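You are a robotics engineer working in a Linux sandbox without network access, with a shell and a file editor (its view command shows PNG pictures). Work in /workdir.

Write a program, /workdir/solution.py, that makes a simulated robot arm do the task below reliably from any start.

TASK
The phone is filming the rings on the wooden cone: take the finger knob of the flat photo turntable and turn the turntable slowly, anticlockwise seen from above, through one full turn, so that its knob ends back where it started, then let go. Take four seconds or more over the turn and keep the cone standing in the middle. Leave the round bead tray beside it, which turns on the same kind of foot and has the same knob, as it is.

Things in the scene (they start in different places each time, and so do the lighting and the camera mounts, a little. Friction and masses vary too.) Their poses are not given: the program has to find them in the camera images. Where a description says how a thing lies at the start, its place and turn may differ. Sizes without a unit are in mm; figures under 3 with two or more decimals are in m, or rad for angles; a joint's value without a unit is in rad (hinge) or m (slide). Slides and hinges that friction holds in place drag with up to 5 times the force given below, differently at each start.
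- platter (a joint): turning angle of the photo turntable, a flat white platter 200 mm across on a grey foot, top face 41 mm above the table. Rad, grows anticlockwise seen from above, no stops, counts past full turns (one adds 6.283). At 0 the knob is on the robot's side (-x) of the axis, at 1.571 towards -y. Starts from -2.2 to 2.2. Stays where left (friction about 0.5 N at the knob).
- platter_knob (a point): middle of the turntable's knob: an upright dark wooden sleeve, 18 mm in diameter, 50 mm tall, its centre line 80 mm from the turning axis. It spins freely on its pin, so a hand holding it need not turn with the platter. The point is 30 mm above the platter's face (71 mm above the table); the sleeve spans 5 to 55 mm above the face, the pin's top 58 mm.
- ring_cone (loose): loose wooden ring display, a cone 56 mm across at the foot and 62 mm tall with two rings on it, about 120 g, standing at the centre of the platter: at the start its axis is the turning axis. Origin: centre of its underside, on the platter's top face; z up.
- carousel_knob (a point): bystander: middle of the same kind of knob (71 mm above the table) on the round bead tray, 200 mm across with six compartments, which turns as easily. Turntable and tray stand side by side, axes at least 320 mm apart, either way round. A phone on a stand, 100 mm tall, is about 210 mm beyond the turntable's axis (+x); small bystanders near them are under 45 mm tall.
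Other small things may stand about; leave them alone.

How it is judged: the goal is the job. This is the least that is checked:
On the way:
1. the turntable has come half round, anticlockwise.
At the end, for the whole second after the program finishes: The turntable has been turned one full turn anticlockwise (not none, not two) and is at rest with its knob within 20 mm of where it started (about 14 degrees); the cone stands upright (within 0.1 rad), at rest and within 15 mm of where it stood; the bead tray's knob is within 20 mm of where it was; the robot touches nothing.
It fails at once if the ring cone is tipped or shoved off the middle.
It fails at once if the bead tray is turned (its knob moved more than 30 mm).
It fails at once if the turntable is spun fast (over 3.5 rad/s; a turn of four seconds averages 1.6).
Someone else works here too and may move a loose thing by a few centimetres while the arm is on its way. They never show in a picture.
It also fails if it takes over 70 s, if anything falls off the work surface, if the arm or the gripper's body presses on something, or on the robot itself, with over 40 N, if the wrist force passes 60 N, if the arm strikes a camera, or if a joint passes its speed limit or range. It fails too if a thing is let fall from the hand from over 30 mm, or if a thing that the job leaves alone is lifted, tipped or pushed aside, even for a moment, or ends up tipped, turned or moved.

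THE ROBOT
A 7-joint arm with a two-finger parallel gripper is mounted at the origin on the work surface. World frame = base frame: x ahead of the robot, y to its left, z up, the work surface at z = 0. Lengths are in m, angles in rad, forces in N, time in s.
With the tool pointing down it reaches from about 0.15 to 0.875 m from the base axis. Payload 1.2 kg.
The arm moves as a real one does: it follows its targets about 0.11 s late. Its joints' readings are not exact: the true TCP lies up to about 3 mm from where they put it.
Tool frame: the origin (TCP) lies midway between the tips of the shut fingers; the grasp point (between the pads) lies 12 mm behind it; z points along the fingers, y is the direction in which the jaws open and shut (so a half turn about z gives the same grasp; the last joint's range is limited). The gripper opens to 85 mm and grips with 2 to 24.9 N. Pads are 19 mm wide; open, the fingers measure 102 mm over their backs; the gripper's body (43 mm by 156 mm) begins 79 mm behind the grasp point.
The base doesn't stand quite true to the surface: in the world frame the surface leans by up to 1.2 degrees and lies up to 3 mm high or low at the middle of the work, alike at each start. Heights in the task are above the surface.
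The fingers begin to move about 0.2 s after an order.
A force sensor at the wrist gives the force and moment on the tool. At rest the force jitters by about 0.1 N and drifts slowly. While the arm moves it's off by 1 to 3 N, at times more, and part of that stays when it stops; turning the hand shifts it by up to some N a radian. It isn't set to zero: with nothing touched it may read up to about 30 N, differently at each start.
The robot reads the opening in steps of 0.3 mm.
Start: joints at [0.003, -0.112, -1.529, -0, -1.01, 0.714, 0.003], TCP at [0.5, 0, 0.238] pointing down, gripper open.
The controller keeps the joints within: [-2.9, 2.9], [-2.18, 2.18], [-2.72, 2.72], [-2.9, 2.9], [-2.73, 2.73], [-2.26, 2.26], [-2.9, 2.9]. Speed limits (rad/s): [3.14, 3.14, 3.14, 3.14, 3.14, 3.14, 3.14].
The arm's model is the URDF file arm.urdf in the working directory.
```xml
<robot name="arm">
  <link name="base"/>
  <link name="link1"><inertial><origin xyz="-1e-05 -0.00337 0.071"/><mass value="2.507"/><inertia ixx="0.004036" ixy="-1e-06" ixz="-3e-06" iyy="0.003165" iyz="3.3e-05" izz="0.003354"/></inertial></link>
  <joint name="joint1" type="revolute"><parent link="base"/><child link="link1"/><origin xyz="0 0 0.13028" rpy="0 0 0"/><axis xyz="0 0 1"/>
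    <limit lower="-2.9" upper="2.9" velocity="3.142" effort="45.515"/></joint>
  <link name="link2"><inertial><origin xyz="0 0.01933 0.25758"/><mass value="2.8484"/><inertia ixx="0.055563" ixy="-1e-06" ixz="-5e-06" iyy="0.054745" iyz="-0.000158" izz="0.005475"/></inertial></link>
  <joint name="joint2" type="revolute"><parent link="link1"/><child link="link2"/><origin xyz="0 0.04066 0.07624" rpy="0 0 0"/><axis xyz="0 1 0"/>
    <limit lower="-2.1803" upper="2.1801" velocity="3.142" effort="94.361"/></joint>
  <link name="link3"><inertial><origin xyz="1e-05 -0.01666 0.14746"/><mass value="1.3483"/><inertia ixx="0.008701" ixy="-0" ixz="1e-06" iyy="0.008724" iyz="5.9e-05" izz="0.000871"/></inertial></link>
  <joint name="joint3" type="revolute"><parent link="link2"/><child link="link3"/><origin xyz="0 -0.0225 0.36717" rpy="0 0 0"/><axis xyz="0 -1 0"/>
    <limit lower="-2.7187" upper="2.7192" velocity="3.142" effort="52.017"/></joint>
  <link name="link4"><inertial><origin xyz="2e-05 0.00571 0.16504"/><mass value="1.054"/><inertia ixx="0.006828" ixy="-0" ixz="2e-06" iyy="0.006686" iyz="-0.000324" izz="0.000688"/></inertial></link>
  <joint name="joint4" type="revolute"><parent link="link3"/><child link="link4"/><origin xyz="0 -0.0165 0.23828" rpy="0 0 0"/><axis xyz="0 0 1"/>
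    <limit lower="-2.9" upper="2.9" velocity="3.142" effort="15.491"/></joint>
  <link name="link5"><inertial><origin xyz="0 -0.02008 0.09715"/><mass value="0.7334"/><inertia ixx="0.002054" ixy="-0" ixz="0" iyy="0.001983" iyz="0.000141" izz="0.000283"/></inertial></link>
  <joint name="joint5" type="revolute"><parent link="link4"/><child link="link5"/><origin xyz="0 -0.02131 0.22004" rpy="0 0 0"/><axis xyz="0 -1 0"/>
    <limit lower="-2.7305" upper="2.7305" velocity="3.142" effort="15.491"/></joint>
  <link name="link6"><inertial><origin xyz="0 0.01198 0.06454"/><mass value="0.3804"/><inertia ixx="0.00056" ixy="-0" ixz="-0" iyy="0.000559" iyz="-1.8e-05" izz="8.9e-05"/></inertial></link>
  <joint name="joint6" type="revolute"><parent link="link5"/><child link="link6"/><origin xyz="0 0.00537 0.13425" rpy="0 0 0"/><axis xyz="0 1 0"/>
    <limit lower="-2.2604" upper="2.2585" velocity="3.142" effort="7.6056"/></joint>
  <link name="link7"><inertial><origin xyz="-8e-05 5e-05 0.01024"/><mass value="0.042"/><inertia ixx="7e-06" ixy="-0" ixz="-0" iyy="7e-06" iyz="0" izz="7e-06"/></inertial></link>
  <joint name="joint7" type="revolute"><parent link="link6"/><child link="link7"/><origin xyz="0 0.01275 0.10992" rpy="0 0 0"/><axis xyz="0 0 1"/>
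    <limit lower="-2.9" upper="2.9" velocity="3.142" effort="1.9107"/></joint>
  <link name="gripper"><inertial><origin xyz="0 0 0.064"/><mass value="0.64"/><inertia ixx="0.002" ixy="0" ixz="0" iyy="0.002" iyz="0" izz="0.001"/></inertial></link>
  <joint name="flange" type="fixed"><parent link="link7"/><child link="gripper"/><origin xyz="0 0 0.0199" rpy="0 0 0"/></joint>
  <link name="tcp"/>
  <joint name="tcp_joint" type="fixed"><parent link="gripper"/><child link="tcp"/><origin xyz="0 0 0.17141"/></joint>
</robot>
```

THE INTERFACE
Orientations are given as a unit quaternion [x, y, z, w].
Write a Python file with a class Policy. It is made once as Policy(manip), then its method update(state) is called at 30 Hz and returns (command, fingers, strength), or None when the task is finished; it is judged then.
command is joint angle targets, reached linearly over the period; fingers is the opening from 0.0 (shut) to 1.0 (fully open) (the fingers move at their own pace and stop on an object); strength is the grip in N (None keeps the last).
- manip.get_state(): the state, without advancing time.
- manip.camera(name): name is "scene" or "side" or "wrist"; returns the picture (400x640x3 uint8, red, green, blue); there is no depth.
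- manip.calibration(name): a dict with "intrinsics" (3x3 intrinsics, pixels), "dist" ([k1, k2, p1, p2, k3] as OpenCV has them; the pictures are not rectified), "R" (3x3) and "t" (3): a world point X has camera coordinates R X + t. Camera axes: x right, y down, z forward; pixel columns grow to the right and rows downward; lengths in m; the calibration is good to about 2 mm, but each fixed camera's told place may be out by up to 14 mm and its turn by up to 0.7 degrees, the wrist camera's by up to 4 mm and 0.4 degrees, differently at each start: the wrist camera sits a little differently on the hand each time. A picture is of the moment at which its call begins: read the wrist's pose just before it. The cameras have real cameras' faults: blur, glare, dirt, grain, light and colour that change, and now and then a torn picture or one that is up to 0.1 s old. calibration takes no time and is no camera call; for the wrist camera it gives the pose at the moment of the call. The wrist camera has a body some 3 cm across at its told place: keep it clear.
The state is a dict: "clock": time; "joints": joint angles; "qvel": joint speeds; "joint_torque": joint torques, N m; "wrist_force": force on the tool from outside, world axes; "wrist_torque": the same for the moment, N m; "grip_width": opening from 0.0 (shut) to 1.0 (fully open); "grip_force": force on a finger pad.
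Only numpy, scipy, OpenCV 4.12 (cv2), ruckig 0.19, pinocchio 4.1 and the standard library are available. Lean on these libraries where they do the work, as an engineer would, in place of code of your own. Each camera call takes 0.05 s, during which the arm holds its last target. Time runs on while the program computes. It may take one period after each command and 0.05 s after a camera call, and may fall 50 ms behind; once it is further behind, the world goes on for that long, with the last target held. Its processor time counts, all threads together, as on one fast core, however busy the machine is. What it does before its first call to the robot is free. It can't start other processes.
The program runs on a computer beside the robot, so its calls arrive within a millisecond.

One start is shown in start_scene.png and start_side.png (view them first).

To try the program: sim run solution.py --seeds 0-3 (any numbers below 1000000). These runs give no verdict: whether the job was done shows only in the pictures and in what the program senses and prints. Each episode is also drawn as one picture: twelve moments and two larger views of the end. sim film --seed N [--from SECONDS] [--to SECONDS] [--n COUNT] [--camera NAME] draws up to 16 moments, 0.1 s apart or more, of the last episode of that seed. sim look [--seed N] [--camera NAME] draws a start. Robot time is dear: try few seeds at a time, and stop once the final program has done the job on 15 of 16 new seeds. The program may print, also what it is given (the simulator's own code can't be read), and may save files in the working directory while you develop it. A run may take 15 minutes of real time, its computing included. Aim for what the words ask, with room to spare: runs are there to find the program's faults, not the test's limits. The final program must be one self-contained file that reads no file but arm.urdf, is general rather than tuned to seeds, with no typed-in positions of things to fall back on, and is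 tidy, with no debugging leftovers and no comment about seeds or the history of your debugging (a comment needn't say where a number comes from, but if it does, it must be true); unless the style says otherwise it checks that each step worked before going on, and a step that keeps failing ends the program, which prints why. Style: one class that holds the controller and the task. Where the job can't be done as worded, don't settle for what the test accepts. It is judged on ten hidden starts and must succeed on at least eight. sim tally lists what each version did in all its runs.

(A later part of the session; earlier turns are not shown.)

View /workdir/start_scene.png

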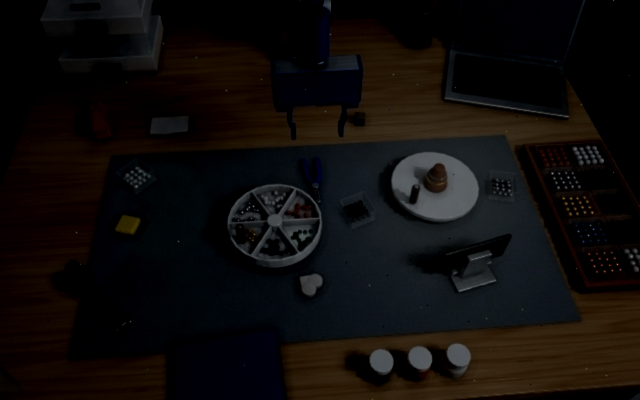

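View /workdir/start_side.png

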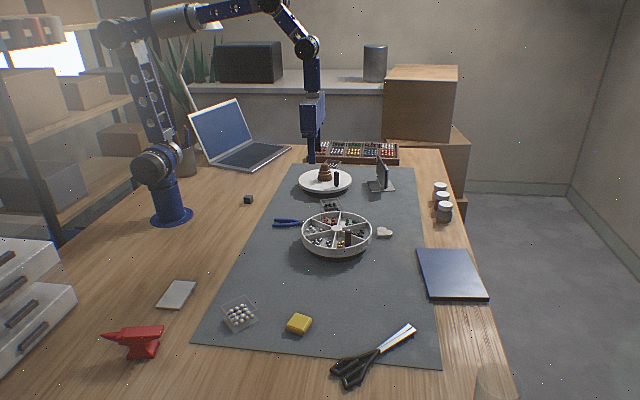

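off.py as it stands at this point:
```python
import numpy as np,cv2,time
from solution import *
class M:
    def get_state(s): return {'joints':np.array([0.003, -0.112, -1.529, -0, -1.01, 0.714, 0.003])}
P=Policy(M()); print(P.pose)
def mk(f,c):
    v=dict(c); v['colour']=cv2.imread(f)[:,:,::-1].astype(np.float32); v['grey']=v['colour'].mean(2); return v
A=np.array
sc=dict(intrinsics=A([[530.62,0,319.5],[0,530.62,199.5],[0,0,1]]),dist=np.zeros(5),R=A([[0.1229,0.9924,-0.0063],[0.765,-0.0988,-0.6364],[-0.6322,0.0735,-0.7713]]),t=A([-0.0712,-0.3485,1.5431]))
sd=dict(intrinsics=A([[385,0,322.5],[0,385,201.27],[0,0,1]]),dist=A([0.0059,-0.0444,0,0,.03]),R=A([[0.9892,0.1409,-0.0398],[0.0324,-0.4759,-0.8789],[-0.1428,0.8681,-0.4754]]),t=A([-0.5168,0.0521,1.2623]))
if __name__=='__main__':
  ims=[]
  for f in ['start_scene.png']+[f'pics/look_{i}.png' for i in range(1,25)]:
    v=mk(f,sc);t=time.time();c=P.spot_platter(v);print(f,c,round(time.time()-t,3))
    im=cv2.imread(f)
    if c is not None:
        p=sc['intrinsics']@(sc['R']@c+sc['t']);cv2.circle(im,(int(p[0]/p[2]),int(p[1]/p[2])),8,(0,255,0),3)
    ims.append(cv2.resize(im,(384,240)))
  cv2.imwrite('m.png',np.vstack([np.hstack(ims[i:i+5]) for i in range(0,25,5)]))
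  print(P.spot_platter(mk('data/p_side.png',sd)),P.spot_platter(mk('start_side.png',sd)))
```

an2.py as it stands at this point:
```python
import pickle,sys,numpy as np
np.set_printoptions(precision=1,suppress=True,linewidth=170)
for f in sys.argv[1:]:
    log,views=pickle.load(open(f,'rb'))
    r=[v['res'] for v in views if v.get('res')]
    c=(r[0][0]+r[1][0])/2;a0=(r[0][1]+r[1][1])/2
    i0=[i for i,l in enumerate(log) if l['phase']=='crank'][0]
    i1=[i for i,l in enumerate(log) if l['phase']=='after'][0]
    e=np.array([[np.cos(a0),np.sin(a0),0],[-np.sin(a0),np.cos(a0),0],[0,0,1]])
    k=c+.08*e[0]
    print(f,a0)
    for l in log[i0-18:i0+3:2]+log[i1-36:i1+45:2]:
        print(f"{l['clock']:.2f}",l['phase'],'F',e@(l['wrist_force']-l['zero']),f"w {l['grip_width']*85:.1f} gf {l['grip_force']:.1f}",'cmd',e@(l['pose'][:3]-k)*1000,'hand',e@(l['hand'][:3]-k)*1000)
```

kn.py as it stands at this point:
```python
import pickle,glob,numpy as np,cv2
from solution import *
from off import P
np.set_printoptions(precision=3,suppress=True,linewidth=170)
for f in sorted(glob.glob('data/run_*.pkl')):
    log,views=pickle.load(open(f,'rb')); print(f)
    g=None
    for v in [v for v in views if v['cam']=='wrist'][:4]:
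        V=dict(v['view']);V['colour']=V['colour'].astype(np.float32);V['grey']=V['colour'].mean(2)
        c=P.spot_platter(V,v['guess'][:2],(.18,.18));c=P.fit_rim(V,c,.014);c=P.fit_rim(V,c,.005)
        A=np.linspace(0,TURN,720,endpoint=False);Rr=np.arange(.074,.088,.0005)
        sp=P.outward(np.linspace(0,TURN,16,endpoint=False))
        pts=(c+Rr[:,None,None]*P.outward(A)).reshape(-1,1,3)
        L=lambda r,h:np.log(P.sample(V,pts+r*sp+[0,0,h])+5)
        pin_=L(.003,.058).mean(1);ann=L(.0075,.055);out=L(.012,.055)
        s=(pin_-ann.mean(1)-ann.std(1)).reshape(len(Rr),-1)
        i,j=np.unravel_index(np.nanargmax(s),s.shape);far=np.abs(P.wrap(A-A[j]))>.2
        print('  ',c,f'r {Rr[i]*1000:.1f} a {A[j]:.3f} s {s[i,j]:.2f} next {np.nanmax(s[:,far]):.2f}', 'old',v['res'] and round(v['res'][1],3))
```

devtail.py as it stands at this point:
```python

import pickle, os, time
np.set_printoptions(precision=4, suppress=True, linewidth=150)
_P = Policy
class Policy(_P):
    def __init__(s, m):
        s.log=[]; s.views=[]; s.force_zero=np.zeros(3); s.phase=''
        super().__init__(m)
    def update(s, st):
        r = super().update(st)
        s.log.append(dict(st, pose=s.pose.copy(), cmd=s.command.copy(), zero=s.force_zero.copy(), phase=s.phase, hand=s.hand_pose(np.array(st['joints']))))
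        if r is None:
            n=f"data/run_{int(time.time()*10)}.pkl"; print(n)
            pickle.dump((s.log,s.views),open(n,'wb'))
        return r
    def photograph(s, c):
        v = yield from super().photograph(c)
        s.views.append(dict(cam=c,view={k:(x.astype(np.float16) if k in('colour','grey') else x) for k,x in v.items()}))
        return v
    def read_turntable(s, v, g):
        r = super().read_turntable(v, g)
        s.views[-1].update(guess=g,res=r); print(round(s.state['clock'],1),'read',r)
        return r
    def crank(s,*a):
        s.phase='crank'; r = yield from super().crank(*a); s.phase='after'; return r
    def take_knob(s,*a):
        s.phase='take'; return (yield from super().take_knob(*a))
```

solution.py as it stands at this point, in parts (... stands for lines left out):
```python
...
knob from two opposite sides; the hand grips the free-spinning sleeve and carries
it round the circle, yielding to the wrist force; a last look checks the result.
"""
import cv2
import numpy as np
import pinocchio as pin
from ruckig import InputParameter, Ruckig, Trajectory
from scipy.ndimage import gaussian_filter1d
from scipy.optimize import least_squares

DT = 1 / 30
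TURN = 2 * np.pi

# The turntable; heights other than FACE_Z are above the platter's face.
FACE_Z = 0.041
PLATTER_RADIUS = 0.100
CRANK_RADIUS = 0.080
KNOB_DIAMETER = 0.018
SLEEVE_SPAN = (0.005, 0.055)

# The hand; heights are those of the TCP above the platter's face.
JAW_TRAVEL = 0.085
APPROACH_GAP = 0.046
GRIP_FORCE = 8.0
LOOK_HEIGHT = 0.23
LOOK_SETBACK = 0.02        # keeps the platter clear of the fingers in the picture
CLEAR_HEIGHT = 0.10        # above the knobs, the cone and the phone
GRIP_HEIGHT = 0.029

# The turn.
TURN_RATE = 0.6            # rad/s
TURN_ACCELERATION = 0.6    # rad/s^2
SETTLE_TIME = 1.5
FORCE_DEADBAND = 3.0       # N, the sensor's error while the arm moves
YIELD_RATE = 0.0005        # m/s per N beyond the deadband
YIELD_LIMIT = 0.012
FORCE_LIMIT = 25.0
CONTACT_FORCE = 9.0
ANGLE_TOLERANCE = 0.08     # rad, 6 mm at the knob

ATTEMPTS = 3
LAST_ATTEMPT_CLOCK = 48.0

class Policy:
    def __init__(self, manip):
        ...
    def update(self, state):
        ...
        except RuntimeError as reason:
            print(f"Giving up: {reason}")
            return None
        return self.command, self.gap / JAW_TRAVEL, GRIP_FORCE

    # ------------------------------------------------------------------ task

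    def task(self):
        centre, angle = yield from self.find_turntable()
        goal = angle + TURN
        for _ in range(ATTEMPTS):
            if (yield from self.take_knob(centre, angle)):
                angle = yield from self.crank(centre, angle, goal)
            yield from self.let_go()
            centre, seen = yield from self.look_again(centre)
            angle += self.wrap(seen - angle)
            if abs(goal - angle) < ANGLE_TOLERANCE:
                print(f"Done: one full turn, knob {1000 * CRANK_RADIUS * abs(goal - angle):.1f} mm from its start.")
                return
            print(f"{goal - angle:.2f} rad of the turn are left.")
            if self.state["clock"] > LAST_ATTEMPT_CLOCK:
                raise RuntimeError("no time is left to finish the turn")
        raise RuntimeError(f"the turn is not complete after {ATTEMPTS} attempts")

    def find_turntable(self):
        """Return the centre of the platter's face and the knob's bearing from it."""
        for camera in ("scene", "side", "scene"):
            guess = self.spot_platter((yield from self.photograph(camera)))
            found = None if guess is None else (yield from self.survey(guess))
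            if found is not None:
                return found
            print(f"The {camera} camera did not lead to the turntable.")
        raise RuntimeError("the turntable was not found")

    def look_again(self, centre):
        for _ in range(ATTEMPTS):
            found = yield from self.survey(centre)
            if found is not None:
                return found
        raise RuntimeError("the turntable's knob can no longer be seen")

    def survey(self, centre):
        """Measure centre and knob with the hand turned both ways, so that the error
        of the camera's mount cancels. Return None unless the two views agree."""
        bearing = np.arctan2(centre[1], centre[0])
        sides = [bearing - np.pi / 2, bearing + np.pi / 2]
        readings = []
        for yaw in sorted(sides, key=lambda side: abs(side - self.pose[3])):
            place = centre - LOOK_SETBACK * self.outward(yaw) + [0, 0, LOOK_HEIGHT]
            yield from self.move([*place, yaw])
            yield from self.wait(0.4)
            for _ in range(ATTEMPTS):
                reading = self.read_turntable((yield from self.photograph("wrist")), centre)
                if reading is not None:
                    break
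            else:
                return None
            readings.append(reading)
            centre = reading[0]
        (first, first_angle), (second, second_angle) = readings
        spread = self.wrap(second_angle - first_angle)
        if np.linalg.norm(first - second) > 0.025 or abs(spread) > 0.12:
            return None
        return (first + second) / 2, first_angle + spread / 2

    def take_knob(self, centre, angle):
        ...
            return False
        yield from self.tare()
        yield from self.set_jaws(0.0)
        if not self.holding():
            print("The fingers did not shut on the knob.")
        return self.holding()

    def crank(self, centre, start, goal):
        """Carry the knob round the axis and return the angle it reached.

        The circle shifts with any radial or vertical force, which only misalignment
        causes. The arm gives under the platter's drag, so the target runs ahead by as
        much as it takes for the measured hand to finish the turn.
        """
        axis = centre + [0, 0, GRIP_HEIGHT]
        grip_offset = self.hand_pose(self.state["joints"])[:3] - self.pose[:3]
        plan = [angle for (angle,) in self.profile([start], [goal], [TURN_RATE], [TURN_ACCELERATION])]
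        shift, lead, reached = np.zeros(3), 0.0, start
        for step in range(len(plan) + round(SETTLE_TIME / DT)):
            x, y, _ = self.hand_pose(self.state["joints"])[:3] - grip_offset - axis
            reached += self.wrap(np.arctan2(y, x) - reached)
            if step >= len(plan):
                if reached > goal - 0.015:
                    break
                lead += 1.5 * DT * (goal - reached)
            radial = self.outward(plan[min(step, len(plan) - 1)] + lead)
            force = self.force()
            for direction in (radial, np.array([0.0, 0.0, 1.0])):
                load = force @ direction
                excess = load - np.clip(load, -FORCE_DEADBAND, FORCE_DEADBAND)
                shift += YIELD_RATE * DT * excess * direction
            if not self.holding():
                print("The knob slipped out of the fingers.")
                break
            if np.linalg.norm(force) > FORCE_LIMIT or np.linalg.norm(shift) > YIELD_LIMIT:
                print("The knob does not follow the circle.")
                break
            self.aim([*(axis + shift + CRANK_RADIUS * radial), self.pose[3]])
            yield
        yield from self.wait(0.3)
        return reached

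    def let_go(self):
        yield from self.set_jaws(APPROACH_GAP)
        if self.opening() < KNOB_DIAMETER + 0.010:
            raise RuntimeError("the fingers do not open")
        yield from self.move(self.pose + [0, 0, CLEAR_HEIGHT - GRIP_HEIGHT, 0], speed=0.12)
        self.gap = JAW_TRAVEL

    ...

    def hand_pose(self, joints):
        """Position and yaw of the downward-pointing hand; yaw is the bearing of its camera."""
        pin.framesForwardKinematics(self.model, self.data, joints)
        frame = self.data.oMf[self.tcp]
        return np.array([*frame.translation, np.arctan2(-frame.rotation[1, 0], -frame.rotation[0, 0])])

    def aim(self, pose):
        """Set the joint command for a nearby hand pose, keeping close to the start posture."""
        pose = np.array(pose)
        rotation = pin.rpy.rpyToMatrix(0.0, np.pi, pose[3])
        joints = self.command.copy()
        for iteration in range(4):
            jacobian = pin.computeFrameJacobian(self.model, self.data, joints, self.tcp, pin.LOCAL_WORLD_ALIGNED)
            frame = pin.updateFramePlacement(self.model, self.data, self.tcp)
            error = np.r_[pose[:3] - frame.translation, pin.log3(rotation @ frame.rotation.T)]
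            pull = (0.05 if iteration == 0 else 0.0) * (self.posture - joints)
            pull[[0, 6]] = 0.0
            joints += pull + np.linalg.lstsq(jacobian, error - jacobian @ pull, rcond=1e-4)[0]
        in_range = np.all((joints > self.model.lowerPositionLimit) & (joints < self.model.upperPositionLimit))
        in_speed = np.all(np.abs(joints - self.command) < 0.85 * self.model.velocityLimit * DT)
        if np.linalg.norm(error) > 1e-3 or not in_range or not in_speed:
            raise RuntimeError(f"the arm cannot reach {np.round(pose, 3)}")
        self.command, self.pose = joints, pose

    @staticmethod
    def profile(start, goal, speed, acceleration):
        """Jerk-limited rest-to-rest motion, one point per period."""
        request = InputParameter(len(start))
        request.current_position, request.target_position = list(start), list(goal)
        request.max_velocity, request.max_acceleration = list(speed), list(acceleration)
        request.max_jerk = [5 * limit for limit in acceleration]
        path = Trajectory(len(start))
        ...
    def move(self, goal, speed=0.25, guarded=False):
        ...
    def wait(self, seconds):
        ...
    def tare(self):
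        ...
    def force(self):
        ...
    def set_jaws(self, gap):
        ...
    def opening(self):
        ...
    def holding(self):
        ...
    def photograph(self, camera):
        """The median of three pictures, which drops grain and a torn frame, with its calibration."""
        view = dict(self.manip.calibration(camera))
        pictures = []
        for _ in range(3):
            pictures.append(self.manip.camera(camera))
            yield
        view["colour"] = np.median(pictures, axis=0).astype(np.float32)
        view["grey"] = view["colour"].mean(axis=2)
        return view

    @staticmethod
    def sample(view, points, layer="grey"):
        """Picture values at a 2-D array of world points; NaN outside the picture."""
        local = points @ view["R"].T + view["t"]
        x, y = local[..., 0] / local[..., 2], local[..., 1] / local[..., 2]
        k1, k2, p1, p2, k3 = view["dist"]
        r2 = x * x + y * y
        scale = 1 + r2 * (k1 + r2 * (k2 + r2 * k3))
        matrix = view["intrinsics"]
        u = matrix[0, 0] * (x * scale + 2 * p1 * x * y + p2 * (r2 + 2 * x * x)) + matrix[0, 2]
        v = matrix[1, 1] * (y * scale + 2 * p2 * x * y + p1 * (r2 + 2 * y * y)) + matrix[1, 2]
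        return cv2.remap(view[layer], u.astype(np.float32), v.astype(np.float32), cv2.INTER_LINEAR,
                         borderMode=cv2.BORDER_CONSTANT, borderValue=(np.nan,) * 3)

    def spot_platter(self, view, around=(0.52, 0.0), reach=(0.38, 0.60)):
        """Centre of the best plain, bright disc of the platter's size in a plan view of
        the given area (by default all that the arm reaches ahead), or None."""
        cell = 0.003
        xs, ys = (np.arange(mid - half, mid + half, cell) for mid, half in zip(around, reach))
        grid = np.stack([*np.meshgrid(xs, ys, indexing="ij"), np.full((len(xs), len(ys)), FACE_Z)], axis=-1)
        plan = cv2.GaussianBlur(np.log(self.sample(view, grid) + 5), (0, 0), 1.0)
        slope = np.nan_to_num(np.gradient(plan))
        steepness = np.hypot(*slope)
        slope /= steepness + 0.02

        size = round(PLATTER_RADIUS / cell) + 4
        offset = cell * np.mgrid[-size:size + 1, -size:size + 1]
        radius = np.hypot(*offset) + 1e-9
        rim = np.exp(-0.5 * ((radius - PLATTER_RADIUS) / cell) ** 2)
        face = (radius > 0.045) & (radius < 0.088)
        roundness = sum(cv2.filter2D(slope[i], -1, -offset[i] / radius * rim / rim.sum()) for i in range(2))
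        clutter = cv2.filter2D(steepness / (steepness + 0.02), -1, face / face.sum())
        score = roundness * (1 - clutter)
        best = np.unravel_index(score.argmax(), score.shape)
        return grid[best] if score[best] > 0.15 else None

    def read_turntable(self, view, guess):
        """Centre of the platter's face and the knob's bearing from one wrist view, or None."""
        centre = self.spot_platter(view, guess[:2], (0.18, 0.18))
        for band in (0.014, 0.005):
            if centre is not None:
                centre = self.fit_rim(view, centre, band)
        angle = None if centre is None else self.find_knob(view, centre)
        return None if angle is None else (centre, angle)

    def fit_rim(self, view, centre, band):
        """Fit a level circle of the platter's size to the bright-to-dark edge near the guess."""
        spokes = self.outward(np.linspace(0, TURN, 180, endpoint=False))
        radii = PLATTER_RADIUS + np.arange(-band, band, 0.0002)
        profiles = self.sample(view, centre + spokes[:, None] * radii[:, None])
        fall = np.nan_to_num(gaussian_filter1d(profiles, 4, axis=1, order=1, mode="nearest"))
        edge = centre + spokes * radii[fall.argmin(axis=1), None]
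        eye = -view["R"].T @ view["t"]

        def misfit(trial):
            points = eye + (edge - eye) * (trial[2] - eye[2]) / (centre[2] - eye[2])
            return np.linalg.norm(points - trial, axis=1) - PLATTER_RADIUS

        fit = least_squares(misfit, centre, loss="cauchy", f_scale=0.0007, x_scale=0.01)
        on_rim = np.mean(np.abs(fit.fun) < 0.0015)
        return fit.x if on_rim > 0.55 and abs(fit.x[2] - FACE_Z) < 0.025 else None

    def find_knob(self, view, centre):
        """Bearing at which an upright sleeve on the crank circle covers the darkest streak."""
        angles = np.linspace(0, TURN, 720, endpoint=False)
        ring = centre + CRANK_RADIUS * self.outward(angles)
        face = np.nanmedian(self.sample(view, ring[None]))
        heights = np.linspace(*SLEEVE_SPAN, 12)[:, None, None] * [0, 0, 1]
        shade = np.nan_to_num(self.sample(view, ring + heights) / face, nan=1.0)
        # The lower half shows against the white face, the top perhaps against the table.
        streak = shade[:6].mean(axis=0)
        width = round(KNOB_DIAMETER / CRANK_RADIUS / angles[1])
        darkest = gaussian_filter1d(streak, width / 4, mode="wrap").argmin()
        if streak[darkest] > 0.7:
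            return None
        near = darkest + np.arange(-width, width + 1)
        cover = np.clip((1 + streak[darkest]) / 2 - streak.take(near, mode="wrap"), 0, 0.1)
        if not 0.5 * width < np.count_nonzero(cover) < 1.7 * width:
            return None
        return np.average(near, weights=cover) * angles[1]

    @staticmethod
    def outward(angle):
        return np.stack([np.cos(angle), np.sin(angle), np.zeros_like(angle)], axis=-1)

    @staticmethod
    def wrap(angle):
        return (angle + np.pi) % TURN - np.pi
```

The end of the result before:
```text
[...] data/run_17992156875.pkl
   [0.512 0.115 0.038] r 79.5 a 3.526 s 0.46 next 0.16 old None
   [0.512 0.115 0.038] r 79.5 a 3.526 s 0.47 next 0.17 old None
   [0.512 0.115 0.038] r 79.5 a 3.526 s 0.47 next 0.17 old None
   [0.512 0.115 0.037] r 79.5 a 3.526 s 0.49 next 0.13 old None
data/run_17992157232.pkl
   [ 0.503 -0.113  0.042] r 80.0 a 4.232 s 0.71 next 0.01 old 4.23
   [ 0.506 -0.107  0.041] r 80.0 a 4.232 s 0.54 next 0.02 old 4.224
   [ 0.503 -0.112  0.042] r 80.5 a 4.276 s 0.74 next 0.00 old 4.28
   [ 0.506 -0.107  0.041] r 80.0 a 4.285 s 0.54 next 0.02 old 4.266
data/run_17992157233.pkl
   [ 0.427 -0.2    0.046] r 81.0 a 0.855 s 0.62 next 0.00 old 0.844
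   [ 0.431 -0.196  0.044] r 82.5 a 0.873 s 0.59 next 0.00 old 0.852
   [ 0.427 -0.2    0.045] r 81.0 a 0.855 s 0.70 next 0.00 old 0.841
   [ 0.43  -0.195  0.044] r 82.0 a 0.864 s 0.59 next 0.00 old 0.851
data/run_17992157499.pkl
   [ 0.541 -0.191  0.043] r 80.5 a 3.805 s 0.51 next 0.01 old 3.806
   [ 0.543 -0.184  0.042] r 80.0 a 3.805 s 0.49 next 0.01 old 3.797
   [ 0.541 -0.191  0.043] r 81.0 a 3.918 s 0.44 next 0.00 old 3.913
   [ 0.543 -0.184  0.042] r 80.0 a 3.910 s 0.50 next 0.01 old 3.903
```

```bash
cd /workdir; python3 - <<'E'
s=open('solution.py').read()
def cut(a,b,new):
    global s
    i=s.index(a); j=s.index(b,i); s=s[:i]+new+s[j:]
def rep(a,b):
    global s
    assert s.count(a)==1,a
    s=s.replace(a,b)
cut('    def crank(','    def let_go','''    def crank(self, centre, start, goal):
        """Carry the knob round the axis and return the angle it reached.

        Only the angle is driven. The turntable dictates radius and height, so there
        the target follows the measured hand and gives way to the wrist force.
        """
        grip_offset = self.hand_position() - self.pose[:3]
        plan = [angle for (angle,) in self.profile([start], [goal], [TURN_RATE], [TURN_ACCELERATION])]
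        nominal = np.array([CRANK_RADIUS, GRIP_HEIGHT])
        circle, reached = nominal.copy(), start
        for angle in plan + [goal] * round(SETTLE_TIME / DT):
            x, y, z = self.hand_position() - centre
            reached += self.wrap(np.arctan2(y - grip_offset[1], x - grip_offset[0]) - reached)
            force = self.force()
            load = np.array([force @ self.outward(reached), force[2]])
            load -= np.clip(load, -FORCE_DEADBAND, FORCE_DEADBAND)
            circle += DT / FOLLOW_TIME * ([np.hypot(x, y), z] + COMPLIANCE * load - circle)
            if not self.holding():
                print("The knob slipped out of the fingers.")
                break
            if np.linalg.norm(force) > FORCE_LIMIT or np.abs(circle - nominal).max() > STRAY_LIMIT:
                print("The knob does not follow the circle.")
                break
            self.aim([*(centre + circle[0] * self.outward(angle) + [0, 0, circle[1]]), self.pose[3]])
            yield
        return reached

''')
cut('SETTLE_TIME =','FORCE_LIMIT','''SETTLE_TIME = 1.2
FORCE_DEADBAND = 1.0
COMPLIANCE = 0.0003        # m per N beyond the deadband
FOLLOW_TIME = 0.15
STRAY_LIMIT = 0.012
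''')
rep('''    def aim(self''','''    def hand_position(self):
        return self.hand_pose(self.state["joints"])[:3]

    def aim(self''')
rep("SLEEVE_SPAN = (0.005, 0.055)","SLEEVE_TOP = 0.055\nPIN_TOP = 0.058\nCONE_RADIUS = 0.028")
rep("GRIP_HEIGHT = 0.029","GRIP_HEIGHT = 0.029\nCONE_CLEARANCE = 0.048     # knob to cone axis, for the fingers to pass between")
rep("\n\nATTEMPTS","\nCONE_TOLERANCE = 0.010\n\nATTEMPTS")
cut('    def task(','    def find_turntable','''    def task(self):
        centre, angle, first_cone = yield from self.find_turntable()
        goal, cone = angle + TURN, first_cone
        if np.linalg.norm(cone) > CONE_TOLERANCE:
            print(f"The cone stands {1000 * np.linalg.norm(cone):.0f} mm off the middle before the turn.")
        for _ in range(ATTEMPTS):
            if np.linalg.norm(cone - [CRANK_RADIUS, 0.0]) < CONE_CLEARANCE:
                raise RuntimeError("the cone leaves no room for the fingers at the knob")
            if (yield from self.take_knob(centre, angle)):
                angle = yield from self.crank(centre, angle, goal)
            yield from self.let_go()
            centre, seen, cone = yield from self.look_again(centre)
            angle += self.wrap(seen - angle)
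            cone_shift = np.linalg.norm(cone - first_cone)
            if cone_shift > CONE_TOLERANCE:
                print(f"The cone has moved {1000 * cone_shift:.0f} mm on the platter.")
            if abs(goal - angle) < ANGLE_TOLERANCE:
                print(f"One full turn made: the knob is {1000 * CRANK_RADIUS * abs(goal - angle):.1f} mm "
                      f"and the cone {1000 * cone_shift:.1f} mm from where they started.")
                return
            print(f"{goal - angle:.2f} rad of the turn are left.")
            if self.state["clock"] > LAST_ATTEMPT_CLOCK:
                raise RuntimeError("no time is left to finish the turn")
        raise RuntimeError(f"the turn is not complete after {ATTEMPTS} attempts")

''')
rep('''"""Return the centre of the platter's face and the knob's bearing from it."""''','''"""Spot the platter with a fixed camera and survey it from above."""''')
rep("the turntable's knob can no longer be seen","the knob or the cone can no longer be made out")
rep('''"""Measure centre and knob with the hand turned both ways, so that the error
        of the camera's mount cancels. Return None unless the two views agree."""''','''"""Average read_turntable over two opposite turns of the hand, so that the error
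        of the camera's mount cancels. Return None unless the two views agree."""''')
rep("(first, first_angle), (second, second_angle) = readings","(first, first_angle, first_cone), (second, second_angle, second_cone) = readings")
rep("first_angle + spread / 2","first_angle + spread / 2, (first_cone + second_cone) / 2")
cut('    def read_turntable','    def fit_rim','''    def read_turntable(self, view, guess):
        """From one wrist view: the centre of the platter's face, the knob's bearing, and
        the cone's place on the platter (x towards the knob). None if any is missing."""
        centre = self.spot_platter(view, guess[:2], (0.18, 0.18))
        for band in (0.014, 0.005):
            if centre is not None:
                centre = self.fit_rim(view, centre, band)
        angle = None if centre is None else self.find_knob(view, centre)
        cone = None if angle is None else self.find_cone(view, centre, angle)
        return None if cone is None else (centre, angle, cone)

''')
cut('    def find_knob','    @staticmethod\n    def outward','''    def find_knob(self, view, centre):
        """Bearing of the knob's top: an evenly dark ring, lighter inside (the pin) and outside."""
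        angles = np.linspace(0, TURN, 720, endpoint=False)
        radii = CRANK_RADIUS + np.linspace(-0.003, 0.003, 7)
        places = (centre + radii[:, None, None] * self.outward(angles)).reshape(-1, 1, 3)
        spokes = self.outward(np.linspace(0, TURN, 16, endpoint=False))
        inside, ring, outside = (
            np.log(self.sample(view, places + radius * spokes + [0, 0, height]) + 5)
            for radius, height in ((0.003, PIN_TOP), (0.0075, SLEEVE_TOP), (0.012, SLEEVE_TOP)))
        score = (2 * inside + outside).mean(axis=1) / 3 - ring.mean(axis=1) - ring.std(axis=1)
        score = np.nan_to_num(score).reshape(len(radii), -1).max(axis=0)
        best = angles[gaussian_filter1d(score, 1.5, mode="wrap").argmax()]
        rival = score[np.abs(self.wrap(angles - best)) > 0.3].max()
        return best if score.max() > max(0.1, 1.5 * rival) else None

    def find_cone(self, view, centre, angle):
        """Place of the cone-sized patch that is redder than the face; the bead tray has none."""
        cell = 0.001
        offset = np.mgrid[-0.07:0.07:cell, -0.07:0.07:cell].transpose(1, 2, 0)
        axes = self.outward(np.array([angle, angle + np.pi / 2]))
        colour = np.log(self.sample(view, centre + [0, 0, 0.015] + offset @ axes, "colour") + 5)
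        redness = cv2.GaussianBlur(np.nan_to_num(colour[..., 0] - colour[..., 2]), (0, 0), 2)
        wood = (redness > np.median(redness) + 0.2) & (np.linalg.norm(offset, axis=2) < 0.07)
        patches, count = label(binary_fill_holes(wood))
        if count == 0:
            return None
        patch = patches == 1 + np.bincount(patches.ravel())[1:].argmax()
        size = patch.sum() * cell ** 2 / (np.pi * CONE_RADIUS ** 2)
        return offset[patch].mean(axis=0) if 0.4 < size < 2.0 else None

''')
rep("import gaussian_filter1d","import binary_fill_holes, gaussian_filter1d, label")
open('solution.py','w').write(s)
E
sed -i 's/c0,a=v\[.res.\]/c0,a=v["res"][:2]/' an.py
cat > kn.py <<'E'
import pickle,glob,numpy as np,cv2,sys,re
src=open('solution.py').read()
src=src.replace("        return best if score","        self.k=(score.max(),rival)\n        return best if score").replace("        return offset[patch]","        self.c=(size,np.median(redness[patch])-np.median(redness))\n        return offset[patch]").replace("        return grid[best]","        self.s=(score[best],score[np.linalg.norm(grid-grid[best],axis=2)>.15].max())\n        return grid[best]").replace("        return fit.x if","        self.r=on_rim\n        return fit.x if")
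exec(src)
from off import M
P=Policy(M())
np.set_printoptions(precision=3,suppress=True,linewidth=170)
for f in sorted(glob.glob('data/run_*.pkl'))[-int(sys.argv[1]):]:
    log,views=pickle.load(open(f,'rb')); print(f)
    for v in views[:3]:
        V=dict(v['view']);V['colour']=V['colour'].astype(np.float32);V['grey']=V['colour'].mean(2)
        if v['cam']!='wrist': P.spot_platter(V); print('  ',v['cam'],np.array(P.s)); continue
        r=P.read_turntable(V,v['guess'])
        print('  ',r and (round(float(r[1]),3),r[2]*1000),'spot',np.array(P.s),'rim',round(P.r,2),'knob',np.array(P.k),'cone',np.array(P.c))
E
python3 kn.py 9;  cat solution.py devtail.py > dev.py; sim run dev.py --seeds 8,14,1; python3 an.py 3; python3 an2.py $(ls data/run*|tail -1)
```

```text
[ 5.00029366e-01 -2.99142854e-05  2.38962839e-01 -5.26854332e-10]
data/run_17992155660.pkl
   scene [0.591 0.22 ]
   (2.522, array([-1.256, -3.974])) spot [0.627 0.168] rim 0.99 knob [ 0.511 -0.   ] cone [0.816 0.396]
   (2.522, array([-0.128,  1.861])) spot [0.605 0.209] rim 0.98 knob [ 0.569 -0.001] cone [0.915 0.474]
data/run_17992156875.pkl
   scene [0.512 0.245]
   None spot [0.57  0.151] rim 0.98 knob [0.352 0.027] cone [0.323 0.318]
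   None spot [0.566 0.154] rim 0.99 knob [0.352 0.029] cone [0.352 0.329]
data/run_17992157232.pkl
   scene [0.482 0.242]
   (4.232, array([-3.712, -2.415])) spot [0.616 0.121] rim 0.97 knob [ 0.533 -0.002] cone [0.759 0.363]
   (4.232, array([ 0.446, -0.511])) spot [0.628 0.139] rim 1.0 knob [ 0.619 -0.003] cone [0.635 0.279]
data/run_17992157233.pkl
   scene [0.37 0.19]
   (0.864, array([2.777, 0.593])) spot [0.593 0.133] rim 1.0 knob [ 0.685 -0.   ] cone [0.88  0.449]
   (0.864, array([-2.21 , -0.467])) spot [0.557 0.188] rim 0.98 knob [ 0.361 -0.001] cone [0.866 0.415]
data/run_17992157499.pkl
   scene [0.695 0.201]
   (3.805, array([-3.704, -2.143])) spot [0.637 0.136] rim 0.97 knob [ 0.376 -0.   ] cone [0.773 0.369]
   (3.805, array([0.236, 0.554])) spot [0.647 0.172] rim 1.0 knob [ 0.54  -0.005] cone [0.679 0.307]
seed 8: ran (8.2 s)
  peaks (forces smoothed over 0.04 s; joint_speed as a share of its limit): {'wrist_N': 0.85, 'joint_speed': 0.67}
  printed:
    2.3 read None
    2.5 read None
    2.8 read None
    The scene camera did not lead to the turntable.
    4.3 read None
    4.6 read None
    4.8 read None
    The side camera did not lead to the turntable.
    6.4 read None
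    6.7 read None
    6.9 read None
    The scene camera did not lead to the turntable.
    Giving up: the turntable was not found
    data/run_17992158894.pkl
seed 14: ran (31.65 s)
  peaks (forces smoothed over 0.04 s; joint_speed as a share of its limit): {'wrist_N': 5.82, 'joint_speed': 0.64}
  printed:
    2.3 read (array([ 0.5415, -0.1907,  0.0428]), np.float64(3.8048177693476384), array([-0.0037, -0.0021]))
    5.3 read (array([ 0.5429, -0.1844,  0.0417]), np.float64(3.8048177693476384), array([0.0002, 0.0006]))
    27.3 read (array([ 0.5413, -0.1906,  0.0427]), np.float64(3.8048177693476384), array([-0.0039, -0.0025]))
    30.4 read (array([ 0.5432, -0.1842,  0.0417]), np.float64(3.796091123087667), array([0.0008, 0.0007]))
    One full turn made: the knob is 0.3 mm and the cone 0.2 mm from where they started.
    data/run_17992159620.pkl
seed 1: ran (31.38 s)
  peaks (forces smoothed over 0.04 s; joint_speed as a share of its limit): {'wrist_N': 4.93, 'joint_speed': 0.59}
  printed:
    2.5 read (array([ 0.5027, -0.2411,  0.0442]), np.float64(2.522000769131806), array([-0.0013, -0.004 ]))
    5.5 read (array([ 0.5118, -0.2366,  0.0428]), np.float64(2.522000769131806), array([-0.0001,  0.0019]))
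    27.1 read (array([ 0.5118, -0.2365,  0.0426]), np.float64(2.522000769131806), array([-0.0001,  0.0019]))
    30.1 read (array([ 0.5029, -0.2409,  0.0441]), np.float64(2.522000769131806), array([-0.0011, -0.0042]))
    One full turn made: the knob is 0.0 mm and the cone 0.2 mm from where they started.
    data/run_17992159695.pkl
seed 1 drawn, picture: /workdir/pics/film_9_1.png
seed 8 drawn, picture: /workdir/pics/film_9_8.png
seed 14 drawn, picture: /workdir/pics/film_9_14.png
3 run
data/run_17992159620.pkl maxF [3.7 4.2 6.1] mean 3.4 w [17.9 17.9] shift [0.1 0.1 0. ] T 12.9
data/run_17992159695.pkl maxF [4.8 4.8 3.9] mean 3.9 w [17.9 17.9] shift [ 0.1 -0.   0.1] T 12.9
data/run_17992159695.pkl 2.522000769131806
9.65 take F [-0.1  0.   0. ] w 45.9 gf 0.0 cmd [ 0.  0. 29.] hand [-0.  -0.1 29.1]
9.72 take F [-0.1  0.   0. ] w 45.9 gf 0.0 cmd [ 0.  0. 29.] hand [-0.  -0.1 29.1]
9.78 take F [-0.1  0.   0. ] w 45.9 gf 0.0 cmd [ 0.  0. 29.] hand [-0.  -0.1 29.1]
9.85 take F [0.1 0.1 0.1] w 41.5 gf 0.0 cmd [ 0.  0. 29.] hand [-0.  -0.1 29. ]
9.92 take F [-0.   0.1  0. ] w 34.0 gf 0.0 cmd [ 0.  0. 29.] hand [-0.  -0.1 29.1]
9.98 take F [ 0. -0.  0.] w 25.4 gf 0.0 cmd [ 0.  0. 29.] hand [-0.  -0.1 29. ]
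10.05 take F [-0.3  0.4  0.5] w 17.9 gf 8.0 cmd [ 0.  0. 29.] hand [-0.   0.4 29. ]
10.12 take F [0.  0.5 0.5] w 17.9 gf 8.0 cmd [ 0.  0. 29.] hand [ 0.   0.4 29. ]
10.18 take F [0.1 0.3 0.8] w 17.9 gf 8.0 cmd [ 0.  0. 29.] hand [-0.   0.4 29.1]
10.25 crank F [-0.   0.4  0.6] w 17.9 gf 8.0 cmd [-0.  0. 29.] hand [-0.   0.4 29. ]
10.32 crank F [-0.1  0.5  0.6] w 17.9 gf 8.0 cmd [ 0.  0. 29.] hand [ 0.   0.3 29. ]
21.95 crank F [-2.1 -2.5  0.8] w 17.9 gf 8.0 cmd [-0.2 -0.  29. ] hand [ 0.1 -0.1 29. ]
22.02 crank F [-2.  -2.4  0.8] w 17.9 gf 8.0 cmd [-0.2 -0.  29. ] hand [ 0.1 -0.  29. ]
22.08 crank F [-2.1 -2.5  0.9] w 17.9 gf 8.0 cmd [-0.2 -0.  29. ] hand [ 0.1 -0.  29. ]
22.15 crank F [-2.1 -2.5  0.9] w 17.9 gf 8.0 cmd [-0.2 -0.  29. ] hand [ 0.1  0.  29. ]
22.22 crank F [-2.  -2.5  1. ] w 17.9 gf 8.0 cmd [-0.2 -0.  29. ] hand [ 0.1  0.  29. ]
22.28 crank F [-2.  -2.5  1.1] w 17.9 gf 8.0 cmd [-0.2 -0.  29. ] hand [ 0.1  0.  29. ]
22.35 crank F [-1.9 -2.4  1.2] w 17.9 gf 8.0 cmd [-0.2 -0.  29. ] hand [ 0.1  0.  29. ]
22.42 crank F [-1.8 -2.5  1.2] w 17.9 gf 8.0 cmd [-0.2 -0.  29. ] hand [ 0.1  0.  29. ]
22.48 crank F [-1.8 -2.5  1.2] w 17.9 gf 8.0 cmd [-0.2 -0.  29.1] hand [ 0.1  0.  29. ]
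22.55 crank F [-1.7 -2.5  1.2] w 17.9 gf 8.0 cmd [-0.2 -0.  29.1] hand [ 0.1  0.  29. ]
22.62 crank F [-1.7 -2.5  1.3] w 17.9 gf 8.0 cmd [-0.1 -0.  29.1] hand [ 0.1  0.  29. ]
22.68 crank F [-1.7 -2.5  1.3] w 17.9 gf 8.0 cmd [-0.1 -0.  29.1] hand [ 0.1  0.  29. ]
22.75 crank F [-1.6 -2.5  1.2] w 17.9 gf 8.0 cmd [-0.1 -0.  29.1] hand [ 0.1  0.1 29. ]
22.82 crank F [-1.6 -2.4  1.3] w 17.9 gf 8.0 cmd [-0.1 -0.  29.1] hand [ 0.1  0.1 29. ]
22.88 crank F [-1.5 -2.5  1.2] w 17.9 gf 8.0 cmd [-0.1 -0.  29.1] hand [ 0.1  0.1 29. ]
22.95 crank F [-1.5 -2.5  1.3] w 17.9 gf 8.0 cmd [-0.1 -0.  29.1] hand [ 0.1  0.1 29. ]
23.02 crank F [-1.5 -2.5  1.2] w 17.9 gf 8.0 cmd [-0.1 -0.  29.1] hand [ 0.1  0.1 29. ]
23.08 crank F [-1.5 -2.5  1.2] w 17.9 gf 8.0 cmd [-0.1 -0.  29.1] hand [ 0.1  0.1 29. ]
23.15 after F [-1.4 -2.4  1.3] w 17.9 gf 8.0 cmd [-0.1 -0.  29.1] hand [ 0.1  0.1 29. ]
23.22 after F [-1.5 -2.5  1.2] w 17.9 gf 8.0 cmd [-0.1 -0.  29.1] hand [ 0.1  0.1 29. ]
23.28 after F [-1.3 -2.5  1.2] w 17.9 gf 8.0 cmd [-0.1 -0.  29.1] hand [ 0.1  0.1 29. ]
23.35 after F [-1.4 -2.4  1.2] w 17.9 gf 8.0 cmd [-0.1 -0.  29.1] hand [ 0.1  0.1 29. ]
23.42 after F [ 0.7 -0.8 -0. ] w 22.4 gf 0.1 cmd [-0.1 -0.  29.1] hand [ 4.8  2.  28.3]
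23.48 after F [ 0.   0.  -0.7] w 29.8 gf 0.0 cmd [-0.1 -0.  29.1] hand [ 5.7  3.5 27.4]
23.55 after F [-0.7 -0.4 -0.4] w 38.5 gf 0.0 cmd [-0.1 -0.  29.1] hand [ 2.   4.7 27.6]
23.62 after F [-0.1  0.6  0.3] w 44.2 gf 0.0 cmd [-0.1 -0.  29.1] hand [ 2.4  6.  27.7]
23.68 after F [ 0.3 -0.3 -0.1] w 45.6 gf 0.0 cmd [-0.1 -0.  29.1] hand [ 3.2  4.5 27.8]
23.75 after F [ 0.  -0.  -0.3] w 45.9 gf 0.0 cmd [-0.1 -0.  29.1] hand [ 2.3  3.9 27.7]
23.82 after F [-0.5  0.9 -0.1] w 45.9 gf 0.0 cmd [-0.1 -0.  29.1] hand [ 1.3  4.  27.8]
23.88 after F [-0.1 -0.3 -0.1] w 45.9 gf 0.0 cmd [-0.1 -0.  29.3] hand [ 0.9  3.1 27.9]
23.95 after F [ 0.2 -0.3 -0.1] w 45.9 gf 0.0 cmd [-0.1 -0.  30.2] hand [ 1.1  2.8 27.8]
24.02 after F [ 0.1 -0.3 -0.3] w 45.9 gf 0.0 cmd [-0.1 -0.  32.2] hand [ 1.2  2.4 27.9]
24.08 after F [ 0.1  0.1 -0.6] w 45.9 gf 0.0 cmd [-0.1 -0.  35.6] hand [ 1.5  1.9 28.4]
24.15 after F [0.5 0.  0.1] w 45.9 gf 0.0 cmd [-0.1 -0.  40.2] hand [ 1.6  1.4 30.6]
24.22 after F [ 0.5 -0.  -0. ] w 45.9 gf 0.0 cmd [-0.1 -0.  46.2] hand [ 1.2  0.9 34.3]
24.28 after F [-0.6 -0.  -0.2] w 45.9 gf 0.0 cmd [-0.1 -0.  53.3] hand [ 0.9  0.6 39.4]
24.35 after F [-0.7  0.9 -0.4] w 45.9 gf 0.0 cmd [-0.1 -0.  61. ] hand [ 0.6  0.3 45.7]
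24.42 after F [-0.2  0.1 -0.5] w 45.9 gf 0.0 cmd [-0.1 -0.  68.9] hand [ 0.2  0.2 53. ]
24.48 after F [-0.6 -0.7 -0.3] w 45.9 gf 0.0 cmd [-0.1 -0.  76.6] hand [-0.   0.  60.9]
24.55 after F [-0.2  0.1 -0.5] w 45.9 gf 0.0 cmd [-0.1 -0.  83.6] hand [-0.2 -0.  68.8]
24.62 after F [ 0.3 -0.1 -0.7] w 45.9 gf 0.0 cmd [-0.1 -0.  89.4] hand [-0.3 -0.1 76.5]
```

```bash
cd /workdir; python3 - <<'E'
s=open('solution.py').read()
def cut(a,b,new):
    global s
    i=s.index(a); j=s.index(b,i); s=s[:i]+new+s[j:]
def rep(a,b):
    global s
    assert s.count(a)==1,a
    s=s.replace(a,b)
cut('    def spot_platter','    def read_turntable','''    def plan_view(self, view, around, reach, height, cell, layer):
        """Resample a picture on a level grid. Return the grid and the brightness
        gradient there, scaled to a length near 1 at any clear edge and 0 where plain."""
        xs, ys = (np.arange(mid - half, mid + half, cell) for mid, half in zip(around, reach))
        grid = np.stack([*np.meshgrid(xs, ys, indexing="ij"), np.full((len(xs), len(ys)), height)], axis=-1)
        plan = cv2.GaussianBlur(np.log(self.sample(view, grid, layer) + 5), (0, 0), 1.0)
        slope = np.nan_to_num(np.gradient(plan))
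        return grid, slope / (np.hypot(*slope) + 0.02)

    @staticmethod
    def roundness(edges, radius):
        """At each cell: near 1 for a bright disc of this radius (in cells), near -1 for a dark one."""
        size = round(radius) + 4
        offset = np.mgrid[-size:size + 1, -size:size + 1]
        distance = np.hypot(*offset) + 1e-9
        rim = np.exp(-0.5 * (distance - radius) ** 2)
        return sum(cv2.filter2D(edges[i], -1, -offset[i] / distance * rim / rim.sum()) for i in range(2))

    def spot_platter(self, view, around=(0.52, 0.0), reach=(0.38, 0.60), least=0.15):
        """Centre of the best bright, plain disc of the platter's size in the given area
        (by default all that the arm reaches ahead), or None. The bead tray is not plain."""
        cell = 0.003
        grid, edges = self.plan_view(view, around, reach, FACE_Z, cell, "grey")
        distance = cell * np.hypot(*np.mgrid[-30:31, -30:31])
        face = (distance > 0.045) & (distance < 0.088)
        clutter = cv2.filter2D(np.hypot(*edges), -1, face / face.sum())
        score = self.roundness(edges, PLATTER_RADIUS / cell) * (1 - clutter)
        best = np.unravel_index(score.argmax(), score.shape)
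        return grid[best] if score[best] > least else None

''')
rep("(0.18, 0.18))","(0.18, 0.18), least=0.3)")
cut('    def find_cone','    @staticmethod\n    def outward','''    def find_cone(self, view, centre, angle):
        """Place of the cone's round, dark foot on the platter, x towards the knob."""
        cell = 0.001
        grid, edges = self.plan_view(view, centre[:2], (0.085, 0.085), centre[2] + 0.005, cell, "blue")
        score = -self.roundness(edges, CONE_RADIUS / cell)
        best = np.unravel_index(score.argmax(), score.shape)
        axes = self.outward(np.array([angle, angle + np.pi / 2]))
        return axes @ (grid[best] - centre) if score[best] > 0.3 else None

''')
rep("import binary_fill_holes, gaussian_filter1d, label","import gaussian_filter1d")
rep('''        view["colour"] = np.median(pictures, axis=0).astype(np.float32)
        view["grey"] = view["colour"].mean(axis=2)
''','''        colour = np.median(pictures, axis=0).astype(np.float32)
        view["grey"], view["blue"] = colour.mean(axis=2), colour[..., 2].copy()
''')
rep("borderValue=(np.nan,) * 3","borderValue=np.nan")
open('solution.py','w').write(s)
d=open('devtail.py').read()
d=d.replace("        s.views.append(","        v['colour']=np.dstack([(3*v['grey']-v['blue'])/2]*2+[v['blue']])\n        s.views.append(").replace("('colour','grey')","('colour','grey','blue')")
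open('devtail.py','w').write(d)
E
cat > kn.py <<'E'
import pickle,glob,numpy as np,cv2,sys,re
src=open('solution.py').read()
src=src.replace("        return best if score","        self.k=(score.max(),rival)\n        return best if score").replace("        return axes @","        self.c=score[best]\n        return axes @").replace("        return grid[best] if","        self.s=(score[best],score[np.linalg.norm(grid-grid[best],axis=2)>.15].max())\n        return grid[best] if").replace("        return fit.x if","        self.r=on_rim\n        return fit.x if")
exec(src)
from off import M
P=Policy(M()); rng=np.random.default_rng(0)
np.set_printoptions(precision=3,suppress=True,linewidth=170)
deg={'':lambda c:c,'dark':lambda c:np.round(np.clip(c*.15+rng.normal(0,1.5,c.shape),0,255)),'bright':lambda c:np.clip(c*1.7,0,255),'blur':lambda c:cv2.GaussianBlur(c,(0,0),1.5),'noise':lambda c:np.clip(c+rng.normal(0,10,c.shape),0,255),'veil':lambda c:np.clip(c*.6+90,0,255)}
def prep(v,d=''):
    V=dict(v);c=deg[d](V['colour'].astype(np.float32)).astype(np.float32);V['grey']=c.mean(2);V['blue']=c[...,2].copy();return V
for f in sorted(glob.glob('data/run_*.pkl'))[int(sys.argv[1]):int(sys.argv[2])]:
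    log,views=pickle.load(open(f,'rb')); print(f)
    for v in views[:3]:
      if v['cam']!='wrist': P.spot_platter(prep(v['view'])); print('  ',v['cam'],np.array(P.s)); continue
      for d in deg if len(sys.argv)>3 else ['']:
        r=P.read_turntable(prep(v['view'],d),v['guess'])
        print(f'  {d:7}',r and (round(float(r[1]),3),(r[2]*1000).round(1)),'spot',np.array(P.s),'rim',round(P.r,2),'knob',np.array(P.k),'cone',round(P.c,2))
# bead tray in the probe's wrist picture
A=np.array
w=dict(intrinsics=A([[356.87,0,319.5],[0,357.33,199.5],[0,0,1]]),dist=A([-.091,.055,0,0,0]),R=A([[-.0042,-1,0],[-.9506,.004,.3105],[-.3105,.0013,-.9506]]),t=A([-.0001,.431,.5456]),colour=cv2.imread('data/p_wrist.png')[:,:,::-1])
V=prep(w);c=P.spot_platter(V,(.58,.18),(.18,.18),0);print('tray',c,P.s);P.find_cone(V,A([.59,.17,.041]),0.);print(P.c)
E
python3 kn.py 0 5 d
```

```text
[ 5.00029366e-01 -2.99142854e-05  2.38962839e-01 -5.26854332e-10]
data/run_17992155660.pkl
   scene [0.592 0.22 ]
          (2.522, array([-0.6,  0.8])) spot [0.628 0.168] rim 0.99 knob [ 0.511 -0.   ] cone 0.81
  dark    (2.522, array([-0.6,  0.8])) spot [0.585 0.131] rim 0.98 knob [0.363 0.007] cone 0.75
  bright  (2.522, array([-0.6,  0.8])) spot [0.724 0.168] rim 0.99 knob [0.52 0.  ] cone 0.82
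  blur    (2.522, array([0.8, 0.6])) spot [0.631 0.166] rim 1.0 knob [ 0.331 -0.003] cone 0.8
  noise   (2.522, array([-0., -0.])) spot [0.577 0.132] rim 1.0 knob [0.517 0.007] cone 0.8
  veil    (2.522, array([-0.6,  0.8])) spot [0.616 0.12 ] rim 0.99 knob [ 0.181 -0.   ] cone 0.64
          (2.522, array([-0.2, -1.4])) spot [0.606 0.209] rim 0.98 knob [ 0.569 -0.001] cone 0.79
  dark    (2.522, array([ 0.6, -0.8])) spot [0.573 0.18 ] rim 0.98 knob [0.413 0.005] cone 0.73
  bright  (2.531, array([-0.2, -1.4])) spot [0.696 0.21 ] rim 0.98 knob [ 0.591 -0.   ] cone 0.8
  blur    (2.522, array([-0., -0.])) spot [0.608 0.21 ] rim 0.99 knob [ 0.236 -0.001] cone 0.8
  noise   (2.531, array([-0.2, -1.4])) spot [0.565 0.165] rim 0.99 knob [0.563 0.   ] cone 0.78
  veil    (2.522, array([-0.2, -1.4])) spot [0.604 0.151] rim 0.98 knob [ 0.209 -0.   ] cone 0.61
data/run_17992156875.pkl
   scene [0.513 0.245]
          (3.526, array([-0.9,  0.4])) spot [0.571 0.151] rim 0.98 knob [0.352 0.027] cone 0.76
  dark    (3.526, array([-0.9,  0.4])) spot [0.54  0.145] rim 0.97 knob [0.284 0.023] cone 0.71
  bright  (3.534, array([-0.5,  1.3])) spot [0.649 0.147] rim 0.99 knob [0.319 0.001] cone 0.74
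  blur    None spot [0.576 0.163] rim 0.99 knob [ 0.096 -0.004] cone 0.74
  noise   (3.526, array([-0.6,  1.3])) spot [0.528 0.144] rim 0.99 knob [0.338 0.035] cone 0.74
  veil    (3.526, array([-0.6,  1.3])) spot [0.567 0.131] rim 0.98 knob [0.165 0.014] cone 0.59
          (3.526, array([-0.9,  0.4])) spot [0.567 0.154] rim 0.99 knob [0.352 0.029] cone 0.76
  dark    (3.526, array([-0., -0.])) spot [0.544 0.141] rim 0.99 knob [0.298 0.024] cone 0.71
  bright  (3.526, array([-0.6,  1.3])) spot [0.646 0.15 ] rim 0.99 knob [0.332 0.004] cone 0.75
  blur    (3.517, array([-0.6,  1.3])) spot [0.572 0.165] rim 0.99 knob [ 0.102 -0.004] cone 0.77
  noise   (3.526, array([-0.9,  0.4])) spot [0.533 0.146] rim 0.99 knob [0.362 0.029] cone 0.74
  veil    (3.526, array([-0.9,  0.4])) spot [0.565 0.131] rim 0.99 knob [0.164 0.015] cone 0.59
data/run_17992157232.pkl
   scene [0.484 0.242]
          (4.232, array([0.9, 0.5])) spot [0.618 0.121] rim 0.97 knob [ 0.533 -0.002] cone 0.81
  dark    (4.232, array([0.9, 0.5])) spot [0.584 0.098] rim 0.98 knob [0.371 0.004] cone 0.77
  bright  (4.232, array([0.4, 1.3])) spot [0.719 0.125] rim 0.97 knob [0.546 0.   ] cone 0.81
  blur    (4.224, array([0.9, 0.5])) spot [0.62  0.124] rim 0.97 knob [ 0.36  -0.002] cone 0.79
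  noise   (4.232, array([0.9, 0.5])) spot [0.577 0.099] rim 0.97 knob [0.518 0.003] cone 0.79
  veil    (4.232, array([0.9, 0.5])) spot [0.608 0.096] rim 0.97 knob [ 0.183 -0.001] cone 0.66
          (4.232, array([-0.5,  0.9])) spot [0.629 0.139] rim 1.0 knob [ 0.619 -0.003] cone 0.78
  dark    (4.232, array([-0.5,  0.9])) spot [0.602 0.128] rim 1.0 knob [ 0.463 -0.   ] cone 0.71
  bright  (4.241, array([0.4, 1.3])) spot [0.733 0.126] rim 1.0 knob [0.635 0.   ] cone 0.74
  blur    (4.232, array([0.4, 1.3])) spot [0.631 0.147] rim 1.0 knob [ 0.315 -0.007] cone 0.77
  noise   (4.232, array([-0.5,  0.9])) spot [0.597 0.127] rim 1.0 knob [ 0.61  -0.004] cone 0.77
  veil    (4.232, array([-0.5,  0.9])) spot [0.627 0.126] rim 1.0 knob [ 0.235 -0.002] cone 0.62
data/run_17992157233.pkl
   scene [0.371 0.189]
          (0.864, array([-0.8, -0.6])) spot [0.594 0.133] rim 1.0 knob [ 0.685 -0.   ] cone 0.85
  dark    (0.864, array([-0.8, -0.6])) spot [0.551 0.133] rim 1.0 knob [0.489 0.005] cone 0.8
  bright  (0.855, array([-0.8, -0.7])) spot [0.657 0.133] rim 1.0 knob [0.717 0.   ] cone 0.86
  blur    (0.864, array([-0.8, -0.6])) spot [0.597 0.136] rim 1.0 knob [ 0.317 -0.002] cone 0.83
  noise   (0.864, array([-0.8, -0.6])) spot [0.547 0.13 ] rim 1.0 knob [0.667 0.   ] cone 0.84
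  veil    (0.864, array([-0.8, -0.6])) spot [0.601 0.134] rim 1.0 knob [ 0.235 -0.   ] cone 0.69
          (0.864, array([ 0.6, -0.8])) spot [0.558 0.188] rim 0.98 knob [ 0.361 -0.001] cone 0.8
  dark    (0.864, array([ 0.6, -0.8])) spot [0.535 0.181] rim 0.98 knob [0.321 0.002] cone 0.73
  bright  (0.864, array([ 0.6, -0.8])) spot [0.663 0.182] rim 0.98 knob [0.361 0.   ] cone 0.81
  blur    (0.873, array([-0.8, -0.6])) spot [0.557 0.19 ] rim 0.98 knob [ 0.244 -0.003] cone 0.81
  noise   (0.864, array([ 0.6, -0.8])) spot [0.53  0.168] rim 0.98 knob [0.377 0.001] cone 0.79
  veil    (0.864, array([ 0.6, -0.8])) spot [0.573 0.189] rim 0.98 knob [ 0.176 -0.001] cone 0.64
data/run_17992157499.pkl
   scene [0.695 0.201]
          (3.805, array([0.6, 0.8])) spot [0.638 0.136] rim 0.97 knob [ 0.376 -0.   ] cone 0.81
  dark    (3.805, array([0.6, 0.8])) spot [0.596 0.123] rim 0.97 knob [0.285 0.001] cone 0.77
  bright  (3.805, array([0.6, 0.8])) spot [0.743 0.14 ] rim 0.97 knob [0.383 0.   ] cone 0.82
  blur    (3.805, array([0.6, 0.8])) spot [0.644 0.138] rim 0.97 knob [ 0.25 -0.  ] cone 0.79
  noise   (3.805, array([0.6, 0.8])) spot [0.59  0.111] rim 0.98 knob [0.365 0.001] cone 0.8
  veil    (3.805, array([0.6, 0.8])) spot [0.628 0.118] rim 0.97 knob [ 0.131 -0.   ] cone 0.66
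          (3.805, array([-0.,  0.])) spot [0.648 0.172] rim 1.0 knob [ 0.54  -0.005] cone 0.78
  dark    (3.805, array([-0.,  0.])) spot [0.617 0.161] rim 1.0 knob [0.392 0.001] cone 0.74
  bright  (3.805, array([2., 1.])) spot [0.7   0.173] rim 1.0 knob [0.478 0.   ] cone 0.69
  blur    (3.805, array([-0.,  0.])) spot [0.651 0.171] rim 1.0 knob [ 0.259 -0.006] cone 0.77
  noise   (3.805, array([-0.,  0.])) spot [0.614 0.158] rim 1.0 knob [ 0.537 -0.005] cone 0.77
  veil    (3.805, array([-0.,  0.])) spot [0.64  0.134] rim 1.0 knob [ 0.231 -0.003] cone 0.63
tray [0.49  0.327 0.041] (np.float32(0.11805334), np.float32(0.11124121))
0.4708699
```

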